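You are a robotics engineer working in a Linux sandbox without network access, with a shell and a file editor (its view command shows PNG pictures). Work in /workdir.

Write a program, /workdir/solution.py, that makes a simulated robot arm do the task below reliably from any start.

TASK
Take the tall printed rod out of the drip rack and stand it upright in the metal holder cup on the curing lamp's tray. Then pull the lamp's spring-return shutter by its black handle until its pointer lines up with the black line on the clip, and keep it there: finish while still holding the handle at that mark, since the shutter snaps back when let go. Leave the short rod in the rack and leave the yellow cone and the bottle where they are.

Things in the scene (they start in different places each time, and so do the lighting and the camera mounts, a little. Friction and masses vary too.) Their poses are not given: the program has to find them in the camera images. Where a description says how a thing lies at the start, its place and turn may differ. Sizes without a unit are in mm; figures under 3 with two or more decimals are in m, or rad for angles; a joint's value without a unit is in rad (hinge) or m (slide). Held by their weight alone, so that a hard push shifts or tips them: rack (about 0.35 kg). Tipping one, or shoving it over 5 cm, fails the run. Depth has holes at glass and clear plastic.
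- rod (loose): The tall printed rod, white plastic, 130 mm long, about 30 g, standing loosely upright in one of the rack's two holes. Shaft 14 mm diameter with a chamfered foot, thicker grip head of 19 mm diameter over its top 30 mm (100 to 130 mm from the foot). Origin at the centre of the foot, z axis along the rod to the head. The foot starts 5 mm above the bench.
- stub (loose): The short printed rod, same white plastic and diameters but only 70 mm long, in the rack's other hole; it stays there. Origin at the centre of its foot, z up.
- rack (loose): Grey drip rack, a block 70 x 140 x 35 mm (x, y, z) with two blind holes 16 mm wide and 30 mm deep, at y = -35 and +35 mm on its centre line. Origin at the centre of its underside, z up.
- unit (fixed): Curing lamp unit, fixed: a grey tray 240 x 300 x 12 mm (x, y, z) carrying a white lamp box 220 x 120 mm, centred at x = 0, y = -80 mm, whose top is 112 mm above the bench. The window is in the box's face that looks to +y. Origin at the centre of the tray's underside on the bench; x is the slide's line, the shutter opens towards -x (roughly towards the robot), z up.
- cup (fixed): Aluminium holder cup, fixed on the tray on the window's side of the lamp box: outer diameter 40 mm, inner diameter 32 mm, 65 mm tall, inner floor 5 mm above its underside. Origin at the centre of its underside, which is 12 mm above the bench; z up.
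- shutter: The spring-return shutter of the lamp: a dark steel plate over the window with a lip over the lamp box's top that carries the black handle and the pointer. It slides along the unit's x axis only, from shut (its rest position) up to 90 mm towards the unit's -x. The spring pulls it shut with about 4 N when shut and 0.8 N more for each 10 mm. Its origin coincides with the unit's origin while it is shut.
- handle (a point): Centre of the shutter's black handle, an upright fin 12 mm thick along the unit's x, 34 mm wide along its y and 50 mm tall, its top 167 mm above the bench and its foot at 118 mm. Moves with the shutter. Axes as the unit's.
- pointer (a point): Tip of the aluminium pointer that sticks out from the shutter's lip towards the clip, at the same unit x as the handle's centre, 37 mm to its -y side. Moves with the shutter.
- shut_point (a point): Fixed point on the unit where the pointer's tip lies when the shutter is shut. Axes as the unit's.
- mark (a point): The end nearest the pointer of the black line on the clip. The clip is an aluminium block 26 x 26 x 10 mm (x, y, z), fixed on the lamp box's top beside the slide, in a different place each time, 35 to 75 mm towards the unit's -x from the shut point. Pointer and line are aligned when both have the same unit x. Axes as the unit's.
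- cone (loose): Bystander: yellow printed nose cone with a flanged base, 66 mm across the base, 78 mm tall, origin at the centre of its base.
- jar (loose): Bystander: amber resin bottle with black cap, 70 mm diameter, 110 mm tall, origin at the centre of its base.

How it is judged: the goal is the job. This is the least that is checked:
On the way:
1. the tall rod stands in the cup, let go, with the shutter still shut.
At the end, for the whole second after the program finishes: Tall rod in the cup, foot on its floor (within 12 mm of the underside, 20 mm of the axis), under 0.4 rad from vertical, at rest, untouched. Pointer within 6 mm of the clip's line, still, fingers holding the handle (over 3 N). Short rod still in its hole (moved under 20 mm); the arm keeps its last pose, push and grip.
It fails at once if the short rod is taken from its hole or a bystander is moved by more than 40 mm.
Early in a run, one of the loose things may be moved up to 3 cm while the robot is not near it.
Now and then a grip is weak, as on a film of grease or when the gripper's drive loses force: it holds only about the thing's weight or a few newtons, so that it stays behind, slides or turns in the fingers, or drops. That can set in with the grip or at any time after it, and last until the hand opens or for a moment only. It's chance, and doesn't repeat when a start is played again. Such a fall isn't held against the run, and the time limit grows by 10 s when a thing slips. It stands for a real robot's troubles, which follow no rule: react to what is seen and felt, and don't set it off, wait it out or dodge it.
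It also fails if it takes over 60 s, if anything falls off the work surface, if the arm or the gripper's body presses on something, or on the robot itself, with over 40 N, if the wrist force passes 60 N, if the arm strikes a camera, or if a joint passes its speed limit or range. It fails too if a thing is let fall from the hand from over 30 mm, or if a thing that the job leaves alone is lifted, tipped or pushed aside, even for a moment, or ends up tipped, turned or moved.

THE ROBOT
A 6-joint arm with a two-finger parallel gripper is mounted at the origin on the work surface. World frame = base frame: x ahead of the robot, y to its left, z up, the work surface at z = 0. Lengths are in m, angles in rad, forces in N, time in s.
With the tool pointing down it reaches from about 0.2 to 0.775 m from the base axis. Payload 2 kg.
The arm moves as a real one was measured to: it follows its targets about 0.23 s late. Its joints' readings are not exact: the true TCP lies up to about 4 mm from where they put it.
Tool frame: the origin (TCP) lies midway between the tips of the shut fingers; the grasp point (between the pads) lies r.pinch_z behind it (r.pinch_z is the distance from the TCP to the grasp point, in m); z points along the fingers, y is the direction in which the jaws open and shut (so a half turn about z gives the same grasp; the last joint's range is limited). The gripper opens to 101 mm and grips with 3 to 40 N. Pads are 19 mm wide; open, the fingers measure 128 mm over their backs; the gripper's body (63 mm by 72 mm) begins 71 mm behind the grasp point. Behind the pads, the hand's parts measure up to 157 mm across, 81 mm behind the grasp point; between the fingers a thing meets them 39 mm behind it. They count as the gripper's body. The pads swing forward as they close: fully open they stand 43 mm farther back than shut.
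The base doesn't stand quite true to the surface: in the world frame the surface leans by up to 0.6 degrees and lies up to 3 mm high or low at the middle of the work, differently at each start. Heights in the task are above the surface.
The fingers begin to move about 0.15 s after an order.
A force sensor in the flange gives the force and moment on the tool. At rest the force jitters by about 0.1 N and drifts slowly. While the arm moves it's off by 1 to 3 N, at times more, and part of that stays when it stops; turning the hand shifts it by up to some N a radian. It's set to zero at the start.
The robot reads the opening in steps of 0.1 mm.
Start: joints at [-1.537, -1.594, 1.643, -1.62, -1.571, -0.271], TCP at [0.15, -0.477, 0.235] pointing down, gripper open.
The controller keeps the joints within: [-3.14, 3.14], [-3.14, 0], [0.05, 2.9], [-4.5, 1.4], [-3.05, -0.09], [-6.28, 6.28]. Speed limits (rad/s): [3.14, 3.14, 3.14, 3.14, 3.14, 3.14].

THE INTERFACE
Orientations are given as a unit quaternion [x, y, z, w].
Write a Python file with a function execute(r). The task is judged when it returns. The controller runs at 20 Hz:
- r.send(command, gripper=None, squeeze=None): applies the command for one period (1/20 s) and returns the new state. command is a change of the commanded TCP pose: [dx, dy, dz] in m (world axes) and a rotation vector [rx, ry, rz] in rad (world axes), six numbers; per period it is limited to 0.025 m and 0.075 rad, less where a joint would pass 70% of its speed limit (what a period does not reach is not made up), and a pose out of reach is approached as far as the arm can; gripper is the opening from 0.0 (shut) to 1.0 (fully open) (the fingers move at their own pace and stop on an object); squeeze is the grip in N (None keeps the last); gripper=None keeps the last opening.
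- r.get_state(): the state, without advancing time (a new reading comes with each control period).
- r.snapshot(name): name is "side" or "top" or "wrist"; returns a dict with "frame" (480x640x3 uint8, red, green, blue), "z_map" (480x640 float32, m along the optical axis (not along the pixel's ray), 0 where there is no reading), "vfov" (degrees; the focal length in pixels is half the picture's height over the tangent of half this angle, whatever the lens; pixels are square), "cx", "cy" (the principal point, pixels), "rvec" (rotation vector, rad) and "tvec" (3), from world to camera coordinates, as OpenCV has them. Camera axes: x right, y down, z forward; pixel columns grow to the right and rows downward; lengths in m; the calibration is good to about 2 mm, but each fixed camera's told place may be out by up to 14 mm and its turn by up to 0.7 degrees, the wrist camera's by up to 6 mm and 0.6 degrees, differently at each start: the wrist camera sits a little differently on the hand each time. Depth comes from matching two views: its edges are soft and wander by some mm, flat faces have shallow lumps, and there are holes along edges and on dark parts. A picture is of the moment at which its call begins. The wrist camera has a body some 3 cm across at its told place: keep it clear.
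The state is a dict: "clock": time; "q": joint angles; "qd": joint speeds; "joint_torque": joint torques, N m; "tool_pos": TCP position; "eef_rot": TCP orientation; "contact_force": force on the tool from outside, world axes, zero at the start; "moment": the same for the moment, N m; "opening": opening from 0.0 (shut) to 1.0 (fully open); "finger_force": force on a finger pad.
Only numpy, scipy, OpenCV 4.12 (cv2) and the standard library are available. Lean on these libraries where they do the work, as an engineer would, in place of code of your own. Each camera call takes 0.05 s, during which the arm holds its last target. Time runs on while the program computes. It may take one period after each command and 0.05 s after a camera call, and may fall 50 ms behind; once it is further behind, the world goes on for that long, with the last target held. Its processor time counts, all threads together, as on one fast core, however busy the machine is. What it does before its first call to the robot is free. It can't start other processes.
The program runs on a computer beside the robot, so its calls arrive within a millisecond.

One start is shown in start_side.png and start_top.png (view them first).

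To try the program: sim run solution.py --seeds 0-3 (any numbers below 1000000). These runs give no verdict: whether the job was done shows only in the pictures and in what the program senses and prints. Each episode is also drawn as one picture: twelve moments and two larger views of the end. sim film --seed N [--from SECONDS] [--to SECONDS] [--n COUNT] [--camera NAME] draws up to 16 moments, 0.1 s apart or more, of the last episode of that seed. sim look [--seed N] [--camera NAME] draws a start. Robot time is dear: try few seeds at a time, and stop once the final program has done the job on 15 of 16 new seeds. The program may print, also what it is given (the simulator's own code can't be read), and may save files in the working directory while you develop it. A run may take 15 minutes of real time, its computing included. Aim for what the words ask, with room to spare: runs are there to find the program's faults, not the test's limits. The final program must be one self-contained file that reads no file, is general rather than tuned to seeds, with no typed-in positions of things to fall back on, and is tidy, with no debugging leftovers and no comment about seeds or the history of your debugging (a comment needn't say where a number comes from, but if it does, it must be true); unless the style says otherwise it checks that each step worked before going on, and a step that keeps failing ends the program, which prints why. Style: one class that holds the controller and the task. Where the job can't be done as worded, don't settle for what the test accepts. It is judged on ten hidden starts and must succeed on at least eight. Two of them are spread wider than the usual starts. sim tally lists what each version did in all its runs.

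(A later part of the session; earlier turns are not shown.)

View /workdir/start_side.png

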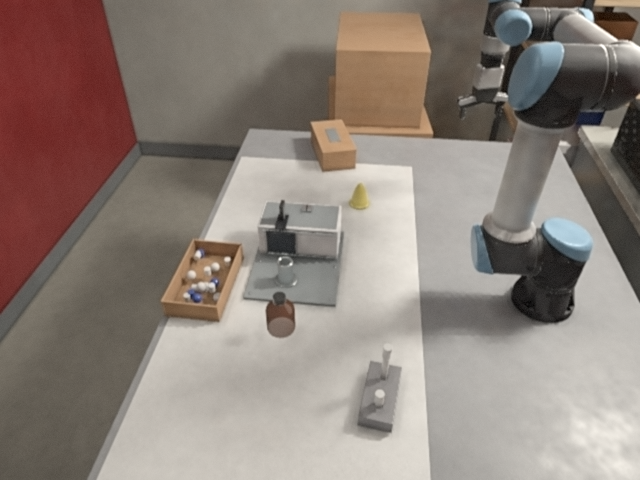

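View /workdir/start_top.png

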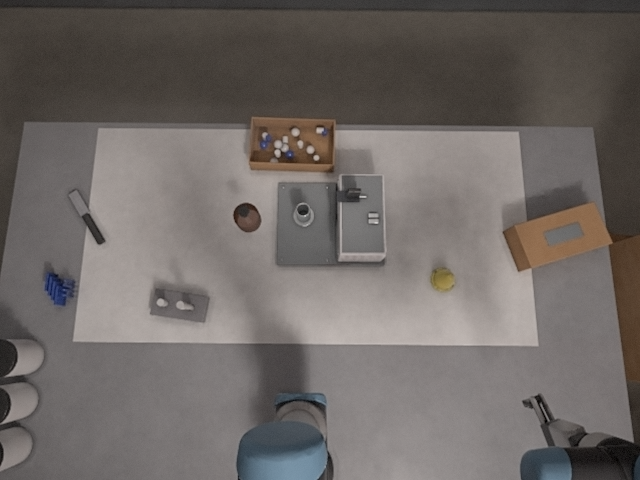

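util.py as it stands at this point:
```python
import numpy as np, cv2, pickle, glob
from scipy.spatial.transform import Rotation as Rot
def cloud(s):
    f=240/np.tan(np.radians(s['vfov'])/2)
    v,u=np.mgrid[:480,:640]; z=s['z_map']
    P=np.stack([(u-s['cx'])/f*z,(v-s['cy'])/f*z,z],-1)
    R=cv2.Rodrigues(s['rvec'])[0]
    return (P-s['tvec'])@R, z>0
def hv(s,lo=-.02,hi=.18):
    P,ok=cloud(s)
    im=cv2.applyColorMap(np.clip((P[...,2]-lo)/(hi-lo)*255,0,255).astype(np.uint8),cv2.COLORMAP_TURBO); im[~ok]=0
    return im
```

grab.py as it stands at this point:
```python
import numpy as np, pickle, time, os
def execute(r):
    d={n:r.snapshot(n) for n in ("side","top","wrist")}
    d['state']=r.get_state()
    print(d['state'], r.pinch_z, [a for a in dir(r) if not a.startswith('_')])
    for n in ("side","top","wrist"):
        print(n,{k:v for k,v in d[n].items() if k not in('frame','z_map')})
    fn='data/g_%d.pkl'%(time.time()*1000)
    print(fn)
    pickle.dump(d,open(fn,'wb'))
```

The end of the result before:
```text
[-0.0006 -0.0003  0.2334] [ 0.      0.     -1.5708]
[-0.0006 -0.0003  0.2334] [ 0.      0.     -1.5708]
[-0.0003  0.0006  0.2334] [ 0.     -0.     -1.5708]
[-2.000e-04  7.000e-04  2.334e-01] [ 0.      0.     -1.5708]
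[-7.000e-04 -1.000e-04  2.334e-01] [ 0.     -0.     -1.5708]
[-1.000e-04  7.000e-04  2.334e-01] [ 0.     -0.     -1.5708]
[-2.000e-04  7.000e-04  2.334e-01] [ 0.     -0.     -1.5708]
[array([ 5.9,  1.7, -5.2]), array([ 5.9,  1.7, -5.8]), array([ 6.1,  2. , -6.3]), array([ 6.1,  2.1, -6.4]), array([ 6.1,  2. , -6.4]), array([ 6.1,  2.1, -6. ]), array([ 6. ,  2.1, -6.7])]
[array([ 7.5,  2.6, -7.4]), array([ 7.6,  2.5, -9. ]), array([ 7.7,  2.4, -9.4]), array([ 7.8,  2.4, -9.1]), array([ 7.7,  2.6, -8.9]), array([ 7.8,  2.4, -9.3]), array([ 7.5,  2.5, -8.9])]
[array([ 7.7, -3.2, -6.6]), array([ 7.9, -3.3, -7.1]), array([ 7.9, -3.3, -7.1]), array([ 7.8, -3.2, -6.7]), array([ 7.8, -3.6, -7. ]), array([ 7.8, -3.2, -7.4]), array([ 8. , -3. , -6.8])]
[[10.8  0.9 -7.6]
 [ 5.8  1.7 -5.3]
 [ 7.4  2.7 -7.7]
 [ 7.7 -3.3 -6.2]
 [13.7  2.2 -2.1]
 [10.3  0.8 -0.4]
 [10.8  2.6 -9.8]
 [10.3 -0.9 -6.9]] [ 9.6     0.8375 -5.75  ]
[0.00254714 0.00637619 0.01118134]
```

```bash
cd /workdir; cat > solution.py <<'E'
"""Stand the tall rod in the curing lamp's cup, then hold the shutter at the clip's line.

The top camera gives the rough layout. The wrist camera, calibrated on the
fingers it sees, gives the fine positions and checks every step. Lengths are in
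m, and a rod is a pair (centre of the head's end face, unit vector to the foot).
"""
import itertools

import cv2
import numpy as np
from scipy import ndimage
from scipy.optimize import least_squares
from scipy.spatial import cKDTree
from scipy.spatial.transform import Rotation

UP = np.array([0.0, 0.0, 1.0])

# The things.
ROD_LENGTH, HEAD_LENGTH = 0.130, 0.030
HEAD_RADIUS, SHAFT_RADIUS = 0.0095, 0.007
RACK_TOP, RACKED_ROD_TOP = 0.035, 0.135
TRAY_TOP, BOX_TOP, HANDLE_TOP = 0.012, 0.112, 0.167
BOX_SIZE = np.array([0.220, 0.120])
CUP_RIM, CUP_DEPTH, RIM_RADIUS = 0.077, 0.060, 0.018
CLIP_HEIGHT, JAR_TOP, JAR_RADIUS = 0.010, 0.110, 0.035

# The robot.
PERIOD = 0.05
DH_D = (0.1625, 0.0, 0.0, 0.1333, 0.0997, 0.333)
DH_A = (0.0, -0.425, -0.3922, 0.0, 0.0, 0.0)
DH_ALPHA = (np.pi / 2, 0.0, 0.0, np.pi / 2, -np.pi / 2, 0.0)
TOOL_IN_FLANGE = Rotation.from_rotvec(-np.pi / 2 * UP)
JOINT_MIN = np.array([-3.0, -3.0, 0.25, -4.4, -2.85, -6.1])
JOINT_MAX = np.array([3.0, -0.2, 2.7, 1.3, -0.3, 6.1])
JOINT_SPEED, TURN_SPEED = 1.7, 1.35
FULL_WIDTH, FINGER_LINK, PAD_HALF_WIDTH = 0.101, 0.055, 0.0095
PAD_FACE_END = 0.0055  # the flat side of a finger ends this far short of its tip

# How the job is done.
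FAST, SLOW, CREEP = 0.45, 0.15, 0.007
ROD_SQUEEZE, HANDLE_SQUEEZE = 25.0, 30.0
APPROACH_WIDTH, NARROW_WIDTH = 0.045, 0.034
BUMP_FORCE, TOUCH_FORCE = 20.0, 3.5
ALIGNED = 0.001
ATTEMPTS = 5


class CuringJob:
    """Controller, perception and task sequence."""

    def __init__(self, r):
        self.r = r
        self.state = r.get_state()
        self.pos, self.rot = self.tool_pose()  # the commanded pose
        self.home = self.pos, self.rot
        self.grip = None                       # (width, force) of the present grip
        self.camera_error = np.zeros(3)        # of the wrist camera, in the tool frame
        self.top_shift = np.zeros(3)           # from the top camera's map to the world
        self.scene = None                      # the top camera's first map
        self.unit = None                       # the unit's orientation
        self.box = self.handle = self.cup = None  # centres of their tops
        self.mark = None

    # ------------------------------------------------------------------ task

    def run(self):
        try:
            self.calibrate_wrist_camera()
            rod = self.survey()
            self.inspect_unit()
            self.stand_rod_in_cup((rod[0] + self.top_shift, rod[1]))
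            self.hold_shutter_at_mark()
        except RuntimeError as why:
            self.say(f"giving up: {why}")

    def say(self, text):
        print(f"[{self.r.get_state()['clock']:5.1f} s] {text}")

    def insist(self, look, what):
        """Repeat a look until it finds something."""
        for _ in range(ATTEMPTS):
            found = look()
            if found is not None:
                return found
        raise RuntimeError(f"cannot find {what}")

    @property
    def hand_down(self):
        """Hand pointing down, jaws along the slide, camera on the clip's side."""
        return self.unit * Rotation.from_matrix([[0, -1, 0], [-1, 0, 0], [0, 0, -1]])

    def inspect_unit(self):
        """Measure the unit from close by and tie the top camera's map to it."""
        rough = self.handle
        self.send(gripper=APPROACH_WIDTH / FULL_WIDTH)
        self.move(rough + 0.06 * UP, self.hand_down)
        self.insist(self.look_at_lamp, "the lamp's handle and clip")
        self.top_shift = self.handle - rough
        self.cup = self.cup + self.top_shift
        self.move(self.cup + 0.13 * UP, self.hand_down)
        self.cup = self.insist(self.look_at_cup, "the cup")

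    def stand_rod_in_cup(self, rod):
        for _ in range(ATTEMPTS):
            rod = self.locate_rod(rod)
            if self.is_in_cup(rod):
                self.say(f"rod stands in the cup, {np.arccos(-rod[1][2]):.2f} rad from vertical")
                return
            if self.is_standing(rod):
                rod = self.transfer_standing_rod(rod)
            else:
                rod = self.transfer_fallen_rod(rod)
        raise RuntimeError("the rod could not be stood in the cup")

    @staticmethod
    def is_standing(rod):
        return rod[1][2] < -np.cos(0.45)

    def is_in_cup(self, rod):
        foot = rod[0] + ROD_LENGTH * rod[1] - (self.cup - CUP_DEPTH * UP)
        return self.is_standing(rod) and np.hypot(*foot[:2]) < 0.022 and abs(foot[2]) < 0.008

    def locate_rod(self, expected):
        """Look where the rod should be standing, failing that all over the bench."""
        if expected is not None:
            self.travel(expected[0] + 0.055 * UP, self.hand_down)
            for _ in range(3):
                rod = self.once_still(self.look_at_standing_rod, expected)
                if rod is not None:
                    return rod
        self.say("searching the bench for the rod")
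        for _ in range(3):
            self.travel(*self.home)
            for guess in self.fallen_rod_candidates()[:2]:
                middle = guess[0] + ROD_LENGTH / 2 * guess[1]
                self.travel(*self.viewpoint(middle))
                look = self.look_at_standing_rod if self.is_standing(guess) else self.look_at_fallen_rod
                rod = self.once_still(look, guess)
                if rod is not None:
                    return rod
        raise RuntimeError("the rod is lost")

    def once_still(self, look, rod):
        """Follow the rod until two looks agree."""
        rod = look(rod)
        for _ in range(15):
            if rod is None:
                break
            self.wait(2)
            before, rod = rod, look(rod)
            if rod is not None and np.linalg.norm(rod[0] - before[0]) < 0.0015:
                return rod
        return None

    def transfer_standing_rod(self, rod):
        """Carry a standing rod to the cup. Returns where to look for it next, if known."""
        top, axis = rod
        rot = self.turn_between(-UP, axis) * self.hand_down
        grasp = top + HEAD_LENGTH * axis
        self.move(top - 0.02 * axis, rot, SLOW, settle=False)
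        self.move(grasp, rot, SLOW)
        held = self.close(ROD_SQUEEZE, 2 * HEAD_RADIUS)
        if held:
            # Check that the rod comes along while its foot is still in the hole.
            self.move(grasp - 0.015 * axis, rot, SLOW)
            in_hand = self.look_at_held_rod(self.to_tool(rod, grasp, rot))
            held = self.grip_is_firm() and in_hand is not None and in_hand[0][2] < 0.004 - HEAD_LENGTH
        if not held:
            self.say("no firm grip on the rod, gripping again")
            self.try_move(grasp - 0.002 * axis, rot, SLOW / 3, limit=8.0)
            self.open(APPROACH_WIDTH)
            return rod
        self.move(grasp - 0.04 * axis, rot, SLOW, settle=False)
        return self.deliver(in_hand, self.hand_down)

    def transfer_fallen_rod(self, rod):
        """Grip a lying rod with the hand aslant, so that it can be turned upright."""
        grasp, rot, radius, rot_at_cup = self.plan_fallen_grasp(rod)
        self.send(gripper=NARROW_WIDTH / FULL_WIDTH)
        self.travel(grasp + 0.04 * UP, rot)
        self.try_move(grasp + 0.008 * UP, rot, SLOW / 2, limit=8.0)
        if self.creep_down(0.010):
            self.move(self.pos + 0.003 * UP, rot, SLOW)
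        in_hand = self.to_tool(rod, self.pos, rot)
        held = self.close(ROD_SQUEEZE, 2 * radius)
        if held:
            self.move(self.pos + 0.025 * UP, rot, SLOW)
            in_hand = self.look_at_held_rod(in_hand)
            if self.grip_is_firm() and in_hand is not None:
                return self.deliver(in_hand, rot_at_cup)
            self.try_move(self.pos - 0.022 * UP, rot, SLOW / 3, limit=8.0)
        self.say("no firm grip on the fallen rod")
        self.open(NARROW_WIDTH)
        return None

    def deliver(self, in_hand, rot):
        """Stand the held rod on the cup's floor. Returns where to look for it next, if known."""
        floor = self.cup - CUP_DEPTH * UP
        in_cup = floor + ROD_LENGTH * UP, -UP
        self.travel(*self.pose_for_foot(in_hand, self.cup + 0.03 * UP, rot), load=ROD_LENGTH - HEAD_LENGTH)
        for foot, speed in ((self.cup + 0.01 * UP, SLOW), (floor + 0.03 * UP, SLOW / 2),
                            (floor + 0.004 * UP, SLOW / 3)):
            in_hand = self.look_at_held_rod(in_hand) or in_hand
            if self.hand_is_empty():
                self.say("the rod slipped out of the fingers")
                self.open(APPROACH_WIDTH)
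                return in_cup
            if not self.try_move(*self.pose_for_foot(in_hand, foot, self.rot), speed, limit=8.0):
                self.say("the rod met something on its way into the cup")
                self.move(self.pos + 0.005 * UP, self.rot, SLOW)
        if not self.creep_down(0.012):
            self.say("did not feel the cup's floor")
        self.open(APPROACH_WIDTH)
        self.move(self.pos - self.rot.apply(0.05 * UP), self.rot, SLOW, settle=False)
        return in_cup

    def pose_for_foot(self, in_hand, foot, rot):
        """The tool pose nearest to rot that holds the rod upright on the given point."""
        top, axis = in_hand
        rot = self.turn_between(rot.apply(axis), -UP) * rot
        return foot - rot.apply(top + ROD_LENGTH * axis), rot

    def hold_shutter_at_mark(self):
        for _ in range(ATTEMPTS):
            self.travel(self.handle + 0.035 * UP, self.hand_down)
            self.insist(self.look_at_lamp, "the lamp's handle and clip")
            self.move(self.handle - 0.03 * UP, self.hand_down, SLOW)
            shut = self.pos
            if self.close(HANDLE_SQUEEZE, 0.012) and self.pull_to_mark():
                return
            self.say("the handle is not held at the mark, easing back to grip again")
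            self.try_move(shut, self.rot, SLOW / 2, limit=30.0)
            self.open(APPROACH_WIDTH)
        raise RuntimeError("the shutter could not be held at the mark")

    def pull_to_mark(self):
        slide = self.unit.apply([1.0, 0.0, 0.0])
        gap = (self.mark - self.handle) @ slide
        for _ in range(ATTEMPTS):
            if not self.try_move(self.pos + gap * slide, self.rot, SLOW / 2, limit=35.0):
                return False
            gaps = [self.look_at_pointer() for _ in range(3)]
            gaps = [gap for gap in gaps if gap is not None]
            if not gaps or not self.grip_is_firm():
                return False
            gap = np.median(gaps)
            if abs(gap) < ALIGNED:
                self.say(f"holding the shutter with {self.state['finger_force']:.0f} N, "
                         f"pointer {1000 * abs(gap):.1f} mm from the line")
                return True
        return False

    # -------------------------------------------------------------- planning

    def viewpoint(self, target):
        """A reachable pose from which the wrist camera sees a point of the bench."""
        reach = np.hypot(*target[:2])
        xy = target[:2] * np.clip(reach, 0.3, 0.74) / reach
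        return np.r_[xy, max(target[2] + 0.12, self.highest_near(xy, xy, 0.09) + 0.04)], self.hand_down

    def plan_fallen_grasp(self, rod):
        """Choose where and at what slant to grip, and the hand's heading at the cup."""
        top, axis = rod
        solid = self.obstacles()
        along = np.clip((solid - top) @ axis, 0.0, ROD_LENGTH)
        beside_rod = np.linalg.norm((solid - top - along[:, None] * axis)[:, :2], axis=1) > 0.016
        tree = cKDTree(solid[beside_rod])
        level = np.cross(axis, UP) / np.linalg.norm(np.cross(axis, UP))
        floor = self.cup - CUP_DEPTH * UP
        best, best_score = None, -np.inf
        for (station, radius), slant in itertools.product(
                ((0.015, HEAD_RADIUS), (0.046, SHAFT_RADIUS)),
                np.radians([30, 45, 60, 75, 90, -45, -60, -75, -90])):
            axis_in_tool = np.array([np.sin(slant), 0.0, np.cos(slant)])
            depth = radius - 0.001 - PAD_HALF_WIDTH * np.cos(slant)
            in_hand = -depth * UP - station * axis_in_tool, axis_in_tool
            picks, places = [], []
            for roll in (0.0, -0.25, 0.25):
                jaws = Rotation.from_rotvec(roll * axis).apply(np.sign(slant) * level)
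                rot = Rotation.align_vectors([axis, jaws], [axis_in_tool, [0, 1, 0]])[0]
                pos = top - rot.apply(in_hand[0])
                picks.append((self.clearance(pos, rot, tree) - 0.025 * abs(roll), pos, rot))
            for heading in np.radians(np.arange(-180, 180, 20)):
                pos, rot = self.pose_for_foot(in_hand, floor, Rotation.from_rotvec(heading * UP) * self.hand_down)
                places.append((self.clearance(pos, rot, tree) - 0.0002 * abs(heading), rot))
            pick, place = max(picks, key=lambda c: c[0]), max(places, key=lambda c: c[0])
            room = min(pick[0], place[0])
            score = room - 0.004 * abs(abs(slant) - np.pi / 4) - 0.003 * (slant < 0) - 0.1 * station
            if room > -0.006 and score > best_score:
                best, best_score = (pick[1], pick[2], radius, place[1]), score
        if best is None:
            raise RuntimeError("the rod lies where the hand cannot grip it")
        return best

    def clearance(self, pos, rot, tree):
        """Room around the hand, up to 12 mm, as it comes straight down to a pose."""
        if any(self.joints_for(np.r_[pos[:2], z], rot) is None for z in (pos[2], 0.27)):
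            return -np.inf
        balls = np.array(
            [(x, y * side, z, radius) for side in (-1, 1) for x, y, z, radius in (
                (0, 0.023, -0.010, 0.008), (0, 0.023, -0.028, 0.009), (0, 0.028, -0.050, 0.016),
                (0, 0.022, -0.075, 0.018), (0, 0.012, -0.115, 0.032), (0, 0.010, -0.160, 0.038))]
            + [(0, 0, -0.22, 0.05), (0, 0, -0.32, 0.07), (0.098, 0.016, -0.175, 0.03)])
        centres = pos + rot.apply(balls[:, :3])
        room = min(np.min(tree.query(centres + lift * UP, distance_upper_bound=0.09)[0] - balls[:, 3])
                   for lift in (0.0, 0.03))
        body = balls[:, 2] < -0.04
        return min(room, np.min(centres[body, 2] - balls[body, 3]) - self.top_shift[2], 0.012)

    def obstacles(self):
        """Points that fill whatever stands higher than the tray."""
        tops = self.standing[self.standing[:, 2] < 0.2]
        cells = np.vstack([np.c_[tops[:, :2], np.minimum(tops[:, 2], z)] for z in np.arange(0.02, 0.2, 0.012)])
        return np.unique(np.round(cells / 0.004), axis=0) * 0.004 + self.top_shift

    def highest_near(self, start, end, margin):
        """Height of the tallest thing beside a straight track over the bench."""
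        tops = self.standing[self.standing[:, 2] < 0.2] + self.top_shift
        track = end - start
        along = np.clip((tops[:, :2] - start) @ track / max(track @ track, 1e-9), 0.0, 1.0)
        near = np.linalg.norm(tops[:, :2] - start - along[:, None] * track, axis=1) < margin
        return np.max(tops[near, 2], initial=TRAY_TOP)

    # ------------------------------------------------------------ top camera

    def survey(self):
        """Rough places of the unit, handle and cup. Returns the rod in the rack."""
        for _ in range(ATTEMPTS):
            self.scene = self.map_bench()
            rod = self.find_racked_rod()
            if self.find_unit() and rod is not None:
                self.standing = self.standing[np.linalg.norm(self.standing[:, :2] - rod[0][:2], axis=1) > 0.03]
                return rod
        raise RuntimeError("cannot find the lamp and the racked rod from above")

    def map_bench(self):
        """The top camera's points with z as the height over the bench; notes what stands on it."""
        shots = [self.r.snapshot("top") for _ in range(4)]
        depths = np.array([shot["z_map"] for shot in shots])
        readings = np.count_nonzero(depths, axis=0)
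        points = self.unproject(shots[0], depths.sum(axis=0) / np.maximum(readings, 1))
        reach = np.hypot(points[..., 0], points[..., 1])
        points[(reach < 0.25) | (reach > 0.95) | (points[..., 0] < 0.1) | (points[..., 2] > 0.21)] = np.nan
        plane = self.fit_plane(points[np.abs(points[..., 2]) < 0.04][::20], 0.002)
        points[..., 2] -= points[..., :2] @ plane[:2] + plane[2]
        standing = [points[points[..., 2] > 0.025]]
        for blob in self.blobs(points, points[..., 2] > JAR_TOP - 0.015, 60):
            # The bottle gives no depth but for its cap.
            if np.ptp(blob[:, :2], axis=0).max() < 0.05 and np.percentile(blob[:, 2], 90) < JAR_TOP + 0.01:
                angle = np.linspace(0.0, 2 * np.pi, 40)
                ring = JAR_RADIUS * np.c_[np.cos(angle), np.sin(angle), np.zeros(40)]
                standing.append(blob.mean(axis=0) + ring)
        self.standing = np.vstack(standing)
        return points

    def find_unit(self):
        points = self.scene
        for blob in self.blobs(points, points[..., 2] > BOX_TOP - 0.015, 1000):
            centre, size, unit = self.fit_rectangle(blob)
            fin = blob[blob[:, 2] > HANDLE_TOP - 0.02]
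            if np.abs(size - BOX_SIZE).max() > 0.03 or len(fin) < 5:
                continue
            handle = np.r_[np.median(fin[:, :2], axis=0), HANDLE_TOP]
            box = np.r_[centre, BOX_TOP]
            if unit.inv().apply(handle - box)[0] < 0:
                unit = unit * Rotation.from_rotvec(np.pi * UP)
            local = (points - box) @ unit.as_matrix()
            rim = points[(np.abs(local[..., 0]) < 0.11) & (np.abs(local[..., 1] - 0.155) < 0.07)
                         & (np.abs(points[..., 2] - CUP_RIM + 0.01) < 0.025)]
            if len(rim) > 10:
                self.unit, self.box, self.handle = unit, box, handle
                self.cup = np.r_[np.median(rim[:, :2], axis=0), CUP_RIM]
                return True
        return False

    def find_racked_rod(self):
        """A slim thing of the rod's height that has the rack's top around it."""
        points = self.scene
        rack = points[np.abs(points[..., 2] - RACK_TOP) < 0.006]
        best, most = None, 100
        for blob in self.blobs(points, points[..., 2] > RACKED_ROD_TOP - 0.03, 8):
            height = np.percentile(blob[:, 2], 90)
            if abs(height - RACKED_ROD_TOP) > 0.015 or np.ptp(blob[:, :2], axis=0).max() > 0.045:
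                continue
            xy = blob[blob[:, 2] > height - 0.01, :2].mean(axis=0)
            support = np.count_nonzero(np.linalg.norm(rack[:, :2] - xy, axis=1) < 0.05)
            if support > most:
                best, most = (np.r_[xy, RACKED_ROD_TOP], -UP), support
        return best

    def fallen_rod_candidates(self):
        """Rod-like things that were not in the first map, likeliest first."""
        points = self.map_bench()
        risen = ndimage.median_filter(np.nan_to_num(points[..., 2] - self.scene[..., 2]), 3) > 0.007
        risen = ndimage.binary_closing(risen, iterations=2) & np.isfinite(points[..., 2])
        found = []
        for blob in self.blobs(points, risen, 30):
            middle = blob.mean(axis=0)
            axes = np.linalg.svd(blob - middle, full_matrices=False)[2]
            low, high = np.percentile((blob - middle) @ axes.T, [2, 98], axis=0)
            middle = middle + (low[0] + high[0]) / 2 * axes[0] + self.top_shift
            axis = axes[0] if axes[0, 2] < 0 else -axes[0]
            length, width = (high - low)[:2]
            misfit = abs(length - ROD_LENGTH) + 3 * abs(width - 2 * SHAFT_RADIUS)
            if misfit < 0.12:
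                found.append((misfit, (middle - ROD_LENGTH / 2 * axis, axis)))
        return [rod for _, rod in sorted(found, key=lambda item: item[0])]

    # ---------------------------------------------------------- wrist camera

    def wrist_view(self):
        """A wrist picture and its world points, less the smear along depth edges."""
        self.state = self.r.get_state()
        shot = dict(self.r.snapshot("wrist"))
        error = self.tool_pose()[1].apply(self.camera_error)
        shot["tvec"] = shot["tvec"] + Rotation.from_rotvec(shot["rvec"]).apply(error)
        depth, box = shot["z_map"], np.ones((3, 3), np.uint8)
        step = cv2.dilate(depth, box) - cv2.erode(np.where(depth > 0, depth, np.float32(9)), box)
        return shot, self.unproject(shot, np.where(step < 0.015, depth, 0))

    def calibrate_wrist_camera(self):
        """Compare where the camera sees the finger tips with where they are."""
        seen = [self.insist(self.look_at_fingers, "the fingers") for _ in range(3)]
        self.camera_error = np.mean(seen, axis=0) - [PAD_HALF_WIDTH, 0.0, -PAD_FACE_END]

    def look_at_fingers(self):
        """The fingers' near side (x), their middle (y) and that side's end when shut (z)."""
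        points = self.wrist_view()[1].reshape(-1, 3)
        pos, rot = self.tool_pose()
        half = self.width() / 2
        swing = FINGER_LINK - np.sqrt(FINGER_LINK ** 2 - (half + 0.0032) ** 2)
        points = (points - pos) @ rot.as_matrix() + swing * UP
        found = []
        for side in (-1, 1):
            finger = points[np.all(np.abs(points - [0.0, side * half, -0.003]) < [0.03, 0.025, 0.023], axis=1)]
            if len(finger) < 50:
                return None
            x = np.percentile(finger[:, 0], 75)
            face = finger[finger[:, 0] > x - 0.002]
            found.append([x, np.percentile(face[:, 1], [5, 95]).mean(), np.percentile(face[:, 2], 98)])
        return np.mean(found, axis=0)

    def look_at_lamp(self):
        """Measure the box, the handle and the mark. Returns the mark, or None."""
        shot, points = self.wrist_view()
        local = (points - self.box) @ self.unit.as_matrix()
        near = np.all(np.abs(local[..., :2]) < BOX_SIZE / 2 + 0.04, axis=-1)
        lid = points[near & (np.abs(local[..., 2]) < 0.025)]
        if len(lid) < 5000:
            return None
        plane = self.fit_plane(lid[::20], 0.001)
        height = points[..., 2] - points[..., :2] @ plane[:2] - plane[2]
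        lids = self.blobs(points, near & (np.abs(height) < 0.003), 5000)
        fins = self.blobs(points, near & (np.abs(height - HANDLE_TOP + BOX_TOP) < 0.004), 100)
        if not lids or not fins:
            return None
        centre, size, unit = self.fit_rectangle(lids[0])
        if np.abs(size - BOX_SIZE).max() > 0.02:
            return None
        if (unit * self.unit.inv()).magnitude() > np.pi / 2:
            unit = unit * Rotation.from_rotvec(np.pi * UP)
        self.unit, self.box = unit, np.r_[centre, centre @ plane[:2] + plane[2]]
        fin = unit.inv().apply(fins[0])
        self.handle = unit.apply(np.r_[np.percentile(fin[:, :2], [3, 97], axis=0).mean(axis=0), np.median(fin[:, 2])])
        local = (points - self.handle) @ unit.as_matrix()
        clips = self.blobs(points, (np.abs(height - CLIP_HEIGHT) < 0.004) & (np.abs(local[..., 0] + 0.055) < 0.05)
                           & (np.abs(local[..., 1] + 0.06) < 0.025), 300)
        self.mark = self.find_line(shot, clips[0].mean(axis=0)) if clips else None
        return self.mark

    def find_line(self, shot, clip):
        """The middle of the dark line that runs across the clip's top."""
        across, along = np.linspace(-0.008, 0.008, 65), np.linspace(-0.008, 0.008, 17)
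        grid = clip + self.unit.apply([(x, y, 0.0) for y in along for x in across])
        pixels = cv2.projectPoints(grid, shot["rvec"], shot["tvec"], self.intrinsics(shot), None)[0]
        grey = cv2.cvtColor(shot["frame"], cv2.COLOR_RGB2GRAY)
        patch = cv2.remap(grey, pixels.reshape(len(along), len(across), 2).astype(np.float32), None, cv2.INTER_LINEAR)
        profile = patch.mean(axis=0)
        if profile.min() > 0.8 * profile.max():
            return None
        darkness = np.maximum((profile.min() + np.median(profile)) / 2 - profile, 0.0) + 1e-9
        return clip + self.unit.apply([np.average(across, weights=darkness), 0.0, 0.0])

    def look_at_pointer(self):
        """How far the line lies from the pointer along the slide, with the handle in hand."""
        shot, points = self.wrist_view()
        mark = self.find_line(shot, self.mark)
        origin = np.r_[self.pos[:2], self.mark[2]]
        local = (points - origin) @ self.unit.as_matrix()
        pointer = local[np.all(np.abs(local - [0.0, -0.029, -0.002]) < [0.015, 0.005, 0.004], axis=-1)]
        if mark is None or len(pointer) < 10:
            return None
        return self.unit.inv().apply(mark - origin)[0] - np.median(pointer[:, 0])

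    def look_at_cup(self):
        """The centre of the cup's rim."""
        points = np.vstack([self.wrist_view()[1].reshape(-1, 3) for _ in range(2)])
        points = points[np.all(np.abs(points - self.cup) < [0.04, 0.04, 0.02], axis=1)]
        if len(points) < 200:
            return None
        rim = points[points[:, 2] > np.percentile(points[:, 2], 95) - 0.004]
        fit = least_squares(lambda c: np.linalg.norm(rim[:, :2] - c, axis=1) - RIM_RADIUS,
                            rim[:, :2].mean(axis=0), loss="soft_l1", f_scale=0.002)
        if np.median(np.abs(fit.fun)) > 0.003:
            return None
        return np.r_[fit.x, np.percentile(rim[:, 2], 75)]

    def look_at_standing_rod(self, rod):
        points = self.wrist_view()[1]
        offset = points - rod[0]
        near = ((np.hypot(offset[..., 0], offset[..., 1]) < 0.065)
                & (offset[..., 2] > -0.05) & (offset[..., 2] < 0.025))
        for blob in self.blobs(points, near, 150):
            height = np.percentile(blob[:, 2], 90)
            if abs(height - rod[0][2]) > 0.016:
                continue
            top = blob[blob[:, 2] > height - 0.005].mean(axis=0)
            below = points[(np.linalg.norm(points[..., :2] - top[:2], axis=-1) < 0.013)
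                           & (np.abs(offset[..., 2] + 0.07) < 0.02)]
            found, misfit = self.fit_rod(np.vstack([blob, below]), (top, -UP))
            if misfit < 0.0015 and self.is_standing(found):
                return found
        return None

    def look_at_fallen_rod(self, rod):
        points = self.wrist_view()[1].reshape(-1, 3)
        middle, axis = rod[0] + ROD_LENGTH / 2 * rod[1], rod[1]
        points = points[(np.linalg.norm(points - middle, axis=1) < 0.11) & (points[:, 2] < self.pos[2] - 0.01)]
        before = self.scene.reshape(-1, 3) + self.top_shift
        before = before[np.linalg.norm(before[:, :2] - middle[:2], axis=1) < 0.13]
        if len(points) < 500 or len(before) < 500:
            return None
        # The rod is what has risen above the first map.
        ground = before[cKDTree(before[:, :2]).query(points[:, :2], k=6)[1], 2]
        rise = points[:, 2] - ground.max(axis=1) - np.median(points[:, 2] - ground[:, 0])
        points = points[rise > 0.005]
        for radius in (0.035, 0.02, 0.014):
            inside = points[np.linalg.norm(np.cross(points - middle, axis), axis=1) < radius]
            if len(inside) < 300:
                return None
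            axis, middle = cv2.fitLine(inside.astype(np.float32), cv2.DIST_L1, 0, 1e-4, 1e-3).reshape(2, 3).astype(float)
        middle = middle + np.percentile((inside - middle) @ axis, [1, 99]).mean() * axis - 0.006 * UP
        found, misfit = min((self.fit_rod(inside, (middle - ROD_LENGTH / 2 * way, way)) for way in (axis, -axis)),
                            key=lambda fit: fit[1])
        return found if misfit < 0.0015 else None

    def look_at_held_rod(self, in_hand):
        """The rod in the tool frame, allowing for it having slid or swung between the pads."""
        points = self.wrist_view()[1].reshape(-1, 3)
        pos, rot = self.tool_pose()
        on_cup = (np.linalg.norm(points[:, :2] - self.cup[:2], axis=1) < 0.035) & (points[:, 2] < self.cup[2] + 0.004)
        points = (points[~on_cup] - pos) @ rot.as_matrix()
        points = points[(np.abs(points[:, 1]) < 0.006) & (points[:, 2] > -0.05)
                        & (np.linalg.norm(points, axis=1) < ROD_LENGTH)]
        top, axis = in_hand
        pivot = top + ((-self.r.pinch_z * UP - top) @ axis) * axis
        best = points[:0], in_hand
        for angle in sorted(np.arange(-15, 16) * 0.1, key=abs):
            swing = Rotation.from_rotvec([0.0, angle, 0.0])
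            guess = pivot + swing.apply(top - pivot), swing.apply(axis)
            inside = points[self.rod_distance(points, guess) < 0.005]
            if len(inside) > 1.05 * len(best[0]):
                best = inside, guess
        if len(best[0]) < 150:
            return None
        found, misfit = self.fit_rod(*best)
        return found if misfit < 0.0015 else None

    # -------------------------------------------------------------- geometry

    @staticmethod
    def intrinsics(shot):
        focal = shot["z_map"].shape[0] / 2 / np.tan(np.radians(shot["vfov"]) / 2)
        return np.array([[focal, 0.0, shot["cx"]], [0.0, focal, shot["cy"]], [0.0, 0.0, 1.0]])

    def unproject(self, shot, depth):
        """A world point for each pixel, NaN where there is no depth."""
        rows, columns = np.indices(depth.shape)
        rays = np.dstack([columns, rows, np.ones(depth.shape)]) @ np.linalg.inv(self.intrinsics(shot)).T
        points = rays * np.where(depth > 0, depth, np.nan)[..., None]
        return (points - shot["tvec"]) @ Rotation.from_rotvec(shot["rvec"]).as_matrix()

    @staticmethod
    def blobs(points, mask, least):
        """The points of each connected part of a mask, largest first."""
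        labels = ndimage.label(mask, np.ones((3, 3)))[0]
        sizes = np.bincount(labels.ravel())
        return [points[labels == i] for i in np.argsort(-sizes) if i > 0 and sizes[i] >= least]

    @staticmethod
    def fit_plane(points, noise):
        """(a, b, c) of the plane z = ax + by + c on which most points lie."""
        return least_squares(lambda p: (points[:, :2] @ p[:2] + p[2] - points[:, 2]) / noise,
                             [0.0, 0.0, np.median(points[:, 2])], loss="cauchy").x

    @staticmethod
    def fit_rectangle(points):
        """Centre, size and orientation (x along the long side) of a footprint."""
        centre, size, angle = cv2.minAreaRect(points[:, :2].astype(np.float32))
        angle = np.radians(angle + 90 * (size[0] < size[1]))
        return np.array(centre), np.sort(size)[::-1], Rotation.from_rotvec(angle * UP)

    @staticmethod
    def rod_distance(points, rod):
        """Signed distances of points from the rod's surface."""
        along = (points - rod[0]) @ rod[1]
        across = np.linalg.norm(points - rod[0] - along[:, None] * rod[1], axis=1)
        parts = []
        for length, radius in ((HEAD_LENGTH, HEAD_RADIUS), (ROD_LENGTH, SHAFT_RADIUS)):
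            out = np.array([np.abs(along - length / 2) - length / 2, across - radius])
            parts.append(np.linalg.norm(np.maximum(out, 0.0), axis=0) + np.minimum(out.max(axis=0), 0.0))
        return np.minimum(*parts)

    def fit_rod(self, points, guess):
        """The rod that fits the points best, and their mean distance from it."""
        points = points[::len(points) // 1000 + 1]
        sideways = np.linalg.svd(guess[1][None])[2][1:]

        def rod(p):
            axis = guess[1] + p[3:] @ sideways / 100
            return guess[0] + p[:3] / 1000, axis / np.linalg.norm(axis)

        fit = least_squares(lambda p: 1000 * self.rod_distance(points, rod(p)), np.zeros(5),
                            loss="soft_l1", f_scale=0.7, ftol=1e-4, max_nfev=40)
        return rod(fit.x), np.minimum(np.abs(fit.fun), 4.0).mean() / 1000

    @staticmethod
    def turn_between(start, end):
        """The shortest turn from one direction to another."""
        return Rotation.align_vectors([end], [start])[0]

    @staticmethod
    def to_tool(rod, pos, rot):
        return rot.inv().apply(rod[0] - pos), rot.inv().apply(rod[1])

    @staticmethod
    def arm_frame(joints):
        """The frame that follows the given leading joints."""
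        frame = np.diag([-1.0, -1.0, 1.0, 1.0])
        for q, d, a, alpha in zip(joints, DH_D, DH_A, DH_ALPHA):
            c, s, ca, sa = np.cos(q), np.sin(q), np.cos(alpha), np.sin(alpha)
            frame = frame @ [[c, -s * ca, s * sa, a * c], [s, c * ca, -c * sa, a * s], [0, sa, ca, d], [0, 0, 0, 1]]
        return frame

    def joints_for(self, pos, rot):
        """Joint angles for a tool pose with the elbow up, or None if out of comfortable reach."""
        x, y, z = (rot * TOOL_IN_FLANGE.inv()).as_matrix().T
        wrist = pos - DH_D[5] * z
        reach = np.hypot(*wrist[:2])
        if reach < 0.24:
            return None
        q1 = np.arctan2(wrist[1], wrist[0]) - np.arcsin(DH_D[3] / reach)
        ahead, side = np.array([np.cos(q1), np.sin(q1), 0.0]), np.array([-np.sin(q1), np.cos(q1), 0.0])
        q5 = -np.arccos(np.clip(z @ side, -1.0, 1.0))
        q6 = np.arctan2(y @ side, -x @ side)
        q234 = np.arctan2(z[2], -z @ ahead)
        out = wrist @ ahead + DH_D[4] * np.sin(q234)
        up = wrist[2] - DH_D[0] + DH_D[4] * np.cos(q234)
        upper, fore = -DH_A[1], -DH_A[2]
        q3 = np.arccos(np.clip((out ** 2 + up ** 2 - upper ** 2 - fore ** 2) / (2 * upper * fore), -1.0, 1.0))
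        q2 = -np.arctan2(up, out) - np.arctan2(fore * np.sin(q3), upper + fore * np.cos(q3))
        q4 = (q234 - q2 - q3 + 1.5 * np.pi) % (2 * np.pi) - 1.5 * np.pi
        q6 = min((q for q in q6 + 2 * np.pi * np.arange(-1, 2) if abs(q) < JOINT_MAX[5]),
                 key=lambda q: abs(q - self.state["q"][5]))
        joints = np.array([q1, q2, q3, q4, q5, q6])
        return joints if np.all((joints > JOINT_MIN) & (joints < JOINT_MAX)) else None

    # ---------------------------------------------------------------- motion

    def tool_pose(self):
        return np.array(self.state["tool_pos"]), Rotation.from_quat(self.state["eef_rot"])

    def send(self, pos=None, rot=None, **hand):
        """Command a pose, by default the last one, for one period."""
        pos, rot = self.pos if pos is None else pos, self.rot if rot is None else rot
        self.state = self.r.send(np.r_[pos - self.pos, (rot * self.rot.inv()).as_rotvec()], **hand)
        self.pos, self.rot = pos, rot

    def wait(self, periods):
        """Hold still. Returns the mean force on the tool."""
        forces = []
        for _ in range(periods):
            self.send()
            forces.append(self.state["contact_force"])
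        return np.mean(forces, axis=0)

    def path(self, pos, rot, speed):
        """A smooth straight move, one pose a period, on which the hand turns as its joints would."""
        ends = self.joints_for(self.pos, self.rot), self.joints_for(pos, rot)
        if ends[0] is None or ends[1] is None:
            raise RuntimeError(f"{np.round(pos, 3)} is out of reach")

        def pose(share):
            flange = self.arm_frame(ends[0] + share * (ends[1] - ends[0]))
            return self.pos + share * (pos - self.pos), Rotation.from_matrix(flange[:3, :3]) * TOOL_IN_FLANGE

        parts = 8
        probes = [pose(share) for share in np.linspace(0.0, 1.0, parts + 1)]
        joints = [self.joints_for(*probe) for probe in probes]
        if any(q is None for q in joints):
            raise RuntimeError(f"no way to {np.round(pos, 3)}")
        turn = max((a[1] * b[1].inv()).magnitude() for a, b in zip(probes, probes[1:]))
        distance = np.linalg.norm(pos - self.pos)
        time = np.pi / 2 * max(distance / speed, np.sqrt(distance), parts * turn / TURN_SPEED,
                               parts * np.abs(np.diff(joints, axis=0)).max() / JOINT_SPEED)
        phases = np.linspace(0.0, np.pi, int(time / PERIOD) + 3)[1:]
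        return [pose(share) for share in (1 - np.cos(phases)) / 2]

    def try_move(self, pos, rot, speed=FAST, settle=True, limit=BUMP_FORCE):
        """Move to a pose. Stops and returns False if the force changes by more than limit."""
        poses = self.path(pos, rot, speed)
        rest = np.array(self.state["contact_force"])
        for i, pose in enumerate(poses + poses[-1:] * (14 if settle else 2)):
            self.send(*pose)
            if np.linalg.norm(self.state["contact_force"] - rest) > limit:
                self.halt()
                return False
            if i >= len(poses) + 3 and np.abs(self.state["qd"]).max() < 0.006:
                break
        return True

    def move(self, pos, rot, speed=FAST, settle=True):
        if not self.try_move(pos, rot, speed, settle):
            raise RuntimeError("the hand ran into something")

    def halt(self):
        """Take the target back to where the arm is."""
        pos, rot = self.tool_pose()
        shift, turn = pos - self.pos, (rot * self.rot.inv()).as_rotvec()
        steps = int(max(np.linalg.norm(shift) / FAST, np.linalg.norm(turn) / TURN_SPEED) / PERIOD) + 1
        for _ in range(steps):
            self.send(self.pos + shift / steps, Rotation.from_rotvec(turn / steps) * self.rot)
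        self.wait(5)

    def travel(self, pos, rot, load=0.0):
        """Go up, across and down, clear of all things; load is how far the rod sticks out."""
        turning = (rot * self.rot.inv()).magnitude() > 0.5
        if turning or np.linalg.norm((pos - self.pos)[:2]) > 0.015:
            margin = 0.2 if turning else 0.04 if load else 0.06
            height = self.highest_near(self.pos[:2], pos[:2], margin) + 0.03
            height = max(height, self.highest_near(self.pos[:2], pos[:2], 0.04) + 0.03 + load)
            if self.pos[2] < height - 0.005:
                self.move(np.r_[self.pos[:2], height], self.rot, settle=False)
            if pos[2] < height - 0.005:
                self.move(np.r_[pos[:2], height], rot, settle=False)
        self.move(pos, rot)

    def creep_down(self, distance):
        """Go down slowly. Returns whether something was touched."""
        rest = self.wait(2)[2]
        for _ in range(int(distance / (CREEP * PERIOD))):
            self.send(self.pos - CREEP * PERIOD * UP)
            if self.state["contact_force"][2] - rest > TOUCH_FORCE:
                self.halt()
                return True
        return False

    # --------------------------------------------------------------- gripper

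    def width(self):
        return self.state["opening"] * FULL_WIDTH

    def open(self, width):
        self.send(gripper=width / FULL_WIDTH)
        for _ in range(30):
            self.send()
            if abs(self.width() - width) < 0.002:
                return
        raise RuntimeError("the fingers do not open")

    def close(self, squeeze, thickness):
        """Shut the fingers. Returns whether they press on a thing of that thickness."""
        self.send(gripper=0.0, squeeze=squeeze)
        self.wait(4)
        for _ in range(12):
            before = self.width()
            self.wait(2)
            if abs(self.width() - before) < 0.0003:
                break
        self.grip = self.width(), squeeze
        return abs(self.width() - thickness) < 0.004 and self.grip_is_firm()

    def grip_is_firm(self):
        self.state = self.r.get_state()
        width, squeeze = self.grip
        return abs(self.width() - width) < 0.002 and self.state["finger_force"] > 0.4 * squeeze

    def hand_is_empty(self):
        return self.width() < SHAFT_RADIUS


def execute(r):
    CuringJob(r).run()
E
cat > mk.py <<'E'
# builds a development copy of the solution with tracing (and optionally a deliberate drop)
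import sys
src=open('solution.py').read().split('\ndef execute(r):')[0]
tail='''
import pickle,time,traceback
DROP=%s
def fmt(x):
    if isinstance(x,Rotation): return 'R'+str(x.as_matrix()[:,2].round(2))+str(x.as_matrix()[:,0].round(2))
    if isinstance(x,(tuple,list)): return '('+', '.join(map(fmt,x))+')'
    if isinstance(x,(np.ndarray,float)): return str(np.round(x,4))
    return str(x)
class Rec:
    def __init__(s,r): s.r=r;s.pinch_z=r.pinch_z;s.log=[];s.shots=[];s.drop=None;s.job=None
    def get_state(s): return s.r.get_state()
    def send(s,c,**k):
        if s.drop is not None:
            s.drop-=1
            if s.drop==0: k['gripper']=.3
            if s.drop==-8: k['gripper']=0.;s.drop=None
        st=s.r.send(c,**k);s.log.append(st);return st
    def snapshot(s,n):
        st=s.r.get_state();x=s.r.snapshot(n);s.shots.append((n,st,x));return x
def execute(r):
    np.set_printoptions(suppress=True)
    rr=Rec(r);j=CuringJob(rr);calls=[]
    def wrap(n):
        f=getattr(j,n)
        def g(*a,**k):
            if n=='deliver' and DROP and not hasattr(j,'dropped'):
                j.dropped=1;rr.drop=8+int(j.cup[0]*1e6)%%26
            calls.append((n,a,len(rr.shots),{k:v for k,v in j.__dict__.items() if k!='r' and not callable(v)}))
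            j.mis=[]
            o=f(*a,**k);e=''
            if n=='look_at_lamp': e=fmt((j.handle,j.unit.as_rotvec()[2],j.box))
            if n in('close','creep_down','pull_to_mark'): e=fmt((j.width(),j.state['finger_force'],j.state['contact_force'].round(1),j.pos))
            if n.endswith('_rod'): e=fmt(j.mis)
            j.say(f'  {n} {fmt(o)} {e}');return o
        setattr(j,n,g)
    for n in 'survey look_at_lamp look_at_cup look_at_standing_rod look_at_fallen_rod look_at_held_rod look_at_pointer close creep_down pull_to_mark plan_fallen_grasp fallen_rod_candidates deliver'.split(): wrap(n)
    fr=j.fit_rod
    def fit(p,g):
        o=fr(p,g);j.mis.append((len(p),o[1]));return o
    j.fit_rod=fit
    try: j.run()
    except Exception: print(traceback.format_exc())
    fn='data/r_%%d.pkl'%%(time.time()*1000);print(fn,fmt(j.camera_error),fmt(j.top_shift),fmt(j.pos-j.tool_pose()[0]))
    pickle.dump((rr.log,rr.shots,calls),open(fn,'wb'))
'''
open('dev.py','w').write(src+tail%False);open('devdrop.py','w').write(src+tail%True)
E
cat > t.py <<'E'
from util import *
from solution import *
D=pickle.load(open('data/p_1799188443077.pkl','rb'))
class R:
  def get_state(s): return D['log'][0][0]
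j=CuringJob(R());rng=np.random.default_rng(0);n=b=0
for i in range(500):
  q=rng.uniform([-1.5,-2,.4,-3.5,-2.7,-2.5],[1.5,-.5,2.3,0,-.4,2.5]);F=j.arm_frame(q)
  o=j.joints_for(F[:3,3],Rotation.from_matrix(F[:3,:3])*TOOL_IN_FLANGE)
  if o is None:n+=1
  elif abs(o-q).max()>1e-6:b+=1
print(n,b)
E
python3 t.py; python3 mk.py; sim run dev.py --seeds 0-2
```

```text
37 1
seed 0: ran (25.55 s)
  peaks (forces smoothed over 0.04 s; joint_speed as a share of its limit): {'wrist_N': 15.52, 'joint_speed': 0.42}
  printed:
    [  0.3 s]   survey ([0.465  0.2414 0.135 ], [-0. -0. -1.]) 
    [  3.1 s]   look_at_lamp [ 0.5304 -0.1324  0.1255] ([ 0.583  -0.0932  0.1727], -0.2412, [ 0.5349 -0.1049  0.1177])
    [  4.5 s]   look_at_cup [0.5904 0.0644 0.0832] 
    [  6.0 s]   look_at_standing_rod ([0.4577 0.2433 0.1425], [ 0.0117  0.0041 -0.9999]) ((946, 0.0004))
    [  6.2 s]   look_at_standing_rod ([0.4579 0.2432 0.1425], [ 0.0108  0.0024 -0.9999]) ((928, 0.0004))
    [  8.4 s]   close True (0.0172, 21.4433, [ 1.3 -1.   3.9], [0.4583 0.2432 0.1125])
    [  9.2 s]   look_at_held_rod ([-0.0004 -0.0008 -0.0295], [0.0165 0.0019 0.9999]) ((2555, 0.0008))
    [ 11.7 s]   look_at_held_rod ([ 0.     -0.0006 -0.0294], [0.0009 0.0019 1.    ]) ((2205, 0.0003))
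    [ 12.7 s]   look_at_held_rod ([ 0.0002 -0.0005 -0.0296], [-0.0016  0.0063  1.    ]) ((2237, 0.0003))
    [ 14.1 s]   look_at_held_rod ([ 0.0001 -0.0005 -0.0295], [0.0008 0.0024 1.    ]) ((2085, 0.0003))
    [ 16.6 s]   creep_down True (0.0172, 22.4457, [ 1.5 -0.6  3.3], [0.5901 0.0646 0.1234])
    [ 17.6 s]   deliver ([0.5904 0.0644 0.1532], [-0. -0. -1.]) 
    [ 18.7 s]   look_at_standing_rod ([0.5885 0.0646 0.1533], [ 0.0154  0.0006 -0.9999]) ((909, 0.0004))
    [ 18.9 s]   look_at_standing_rod ([0.5878 0.0657 0.1532], [ 0.0184 -0.0037 -0.9998]) ((910, 0.0004))
    [ 18.9 s] rod stands in the cup, 0.02 rad from vertical
    [ 20.2 s]   look_at_lamp [ 0.5301 -0.1326  0.1255] ([ 0.5829 -0.0938  0.1727], -0.2379, [ 0.5345 -0.1049  0.1177])
    [ 22.1 s]   close True (0.0114, 25.5495, [-8.9  1.9  9.8], [ 0.5829 -0.0938  0.1427])
    [ 23.5 s]   look_at_pointer -0.0023 
    [ 23.6 s]   look_at_pointer -0.0023 
    [ 23.6 s]   look_at_pointer -0.0021 
    [ 24.1 s]   look_at_pointer 0.0 
    [ 24.2 s]   look_at_pointer -0.0001 
    [ 24.2 s]   look_at_pointer 0.0001 
    [ 24.2 s] holding the shutter with 26 N, pointer 0.0 mm from the line
    [ 24.2 s]   pull_to_mark True (0.0113, 25.996, [10.8 -1.8  0.9], [ 0.5398 -0.0833  0.1427])
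    data/r_1799188682545.pkl [-0.0021  0.0026 -0.002 ] [-0.003   0.0006  0.0057] [-0.001   0.0002 -0.0005]
seed 1: ran (26.55 s, 0.05 s of it while the program computed)
  peaks (forces smoothed over 0.04 s; joint_speed as a share of its limit): {'wrist_N': 10.04, 'joint_speed': 0.32}
  printed:
    [  0.3 s]   survey ([0.5449 0.3833 0.135 ], [-0. -0. -1.]) 
    [  3.5 s]   look_at_lamp [ 0.6213 -0.084   0.1216] ([ 0.6708 -0.021   0.1681], 0.2249, [ 0.632  -0.0512  0.1135])
    [  4.8 s]   look_at_cup [0.6115 0.1008 0.078 ] 
    [  6.4 s]   look_at_standing_rod ([0.559  0.3727 0.1364], [-0.0207 -0.0066 -0.9998]) ((902, 0.0004))
    [  6.5 s]   look_at_standing_rod ([0.5589 0.3725 0.1365], [-0.0201 -0.0006 -0.9998]) ((922, 0.0004))
    [  8.8 s]   close True (0.0172, 22.2221, [-0.6 -0.2  2.4], [0.5583 0.3725 0.1065])
    [  9.7 s]   look_at_held_rod ([-0.0004 -0.0003 -0.0296], [ 0.0196 -0.0129  0.9997]) ((2492, 0.0008))
    [ 12.7 s]   look_at_held_rod ([ 0.     -0.0004 -0.0297], [ 0.0024 -0.0079  1.    ]) ((2166, 0.0004))
    [ 13.6 s]   look_at_held_rod ([-0.     -0.0001 -0.0297], [ 0.0055 -0.0118  0.9999]) ((2164, 0.0004))
    [ 15.0 s]   look_at_held_rod ([ 0.0001  0.     -0.0296], [ 0.0031 -0.0168  0.9999]) ((2025, 0.0003))
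    [ 17.4 s]   creep_down True (0.0172, 22.3517, [-0.9 -0.1  3.6], [0.6111 0.1008 0.1185])
    [ 18.5 s]   deliver ([0.6115 0.1008 0.148 ], [-0. -0. -1.]) 
    [ 19.4 s]   look_at_standing_rod ([0.6111 0.1002 0.1483], [-0.0071  0.0039 -1.    ]) ((904, 0.0005))
    [ 19.6 s]   look_at_standing_rod ([0.6115 0.1006 0.1483], [-0.0039  0.0008 -1.    ]) ((886, 0.0004))
    [ 19.6 s] rod stands in the cup, 0.00 rad from vertical
    [ 20.9 s]   look_at_lamp [ 0.6212 -0.0844  0.1215] ([ 0.6711 -0.0212  0.168 ], 0.2247, [ 0.6326 -0.0535  0.1135])
    [ 22.7 s]   close True (0.0113, 26.759, [-6.  -0.4  4.7], [ 0.6711 -0.0212  0.138 ])
    [ 24.6 s]   look_at_pointer -0.0013 
    [ 24.6 s]   look_at_pointer -0.0013 
    [ 24.6 s]   look_at_pointer -0.0013 
    [ 25.1 s]   look_at_pointer 0.0001 
    [ 25.1 s]   look_at_pointer -0.0001 
    [ 25.2 s]   look_at_pointer -0.0001 
    [ 25.2 s] holding the shutter with 26 N, pointer 0.1 mm from the line
    [ 25.2 s]   pull_to_mark True (0.0113, 26.0889, [9.8 1.2 3.4], [ 0.6087 -0.0355  0.138 ])
    data/r_1799188682692.pkl [-0.0018 -0.0032 -0.0008] [ 0.0125 -0.018   0.0011] [-0.0012 -0.0001 -0.0008]
seed 2: ran (26.95 s)
  peaks (forces smoothed over 0.04 s; joint_speed as a share of its limit): {'wrist_N': 9.17, 'joint_speed': 0.38}
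  printed:
    [  0.3 s]   survey ([0.5022 0.4168 0.135 ], [-0. -0. -1.]) 
    [  3.0 s]   look_at_lamp [ 0.569  -0.2606  0.1211] ([ 0.6296 -0.2216  0.1679], -0.2103, [ 0.5811 -0.2349  0.1133])
    [  4.4 s]   look_at_cup [ 0.6074 -0.0662  0.0786] 
    [  6.8 s]   look_at_standing_rod ([0.4918 0.4196 0.1398], [ 0.0065  0.0054 -1.    ]) ((913, 0.0004))
    [  7.0 s]   look_at_standing_rod ([0.492  0.4197 0.1398], [ 0.001  0.    -1.   ]) ((906, 0.0004))
    [  9.1 s]   close True (0.0172, 22.1554, [-0.1 -0.7  2.4], [0.4921 0.4197 0.1098])
    [  9.9 s]   look_at_held_rod ([-0.001  -0.0004 -0.0291], [ 0.1068 -0.0381  0.9936]) ((2371, 0.0013))
    [ 13.3 s]   look_at_held_rod ([ 0.0006 -0.0004 -0.0294], [-0.0081  0.0135  0.9999]) ((2037, 0.0004))
    [ 14.3 s]   look_at_held_rod ([ 0.0006 -0.0001 -0.0294], [-0.007   0.0064  1.    ]) ((2059, 0.0004))
    [ 15.8 s]   look_at_held_rod ([ 0.0009 -0.0004 -0.0294], [-0.0093  0.0078  0.9999]) ((1944, 0.0004))
    [ 18.6 s]   creep_down True (0.0174, 18.4251, [-0.6 -0.  -0.2], [ 0.6076 -0.0656  0.117 ])
    [ 19.6 s]   deliver ([ 0.6074 -0.0662  0.1486], [-0. -0. -1.]) 
    [ 20.6 s]   look_at_standing_rod ([ 0.6068 -0.0659  0.1488], [ 0.0076 -0.009  -0.9999]) ((871, 0.0005))
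    [ 20.8 s]   look_at_standing_rod ([ 0.6064 -0.0656  0.1487], [ 0.0184 -0.0178 -0.9997]) ((854, 0.0004))
    [ 20.8 s] rod stands in the cup, 0.03 rad from vertical
    [ 22.1 s]   look_at_lamp [ 0.569  -0.2608  0.1211] ([ 0.6292 -0.222   0.1679], -0.2115, [ 0.5808 -0.2353  0.1133])
    [ 23.9 s]   close True (0.0113, 27.7592, [ 2.7 -1.5  1.4], [ 0.6292 -0.222   0.1379])
    [ 25.6 s]   look_at_pointer -0.0007 
    [ 25.6 s]   look_at_pointer -0.0003 
    [ 25.6 s]   look_at_pointer -0.0002 
    [ 25.6 s] holding the shutter with 28 N, pointer 0.3 mm from the line
    [ 25.6 s]   pull_to_mark True (0.0113, 27.5027, [ 7.2 -5.5 -1.4], [ 0.5796 -0.2114  0.1379])
    data/r_1799188686802.pkl [-0.0037  0.0016  0.0005] [-0.0084 -0.0029  0.0009] [-0.0008  0.0006 -0.0004]
seed 0 drawn, picture: /workdir/pics/film_14_0.png
seed 1 drawn, picture: /workdir/pics/film_14_1.png
seed 2 drawn, picture: /workdir/pics/film_14_2.png
3 run
```

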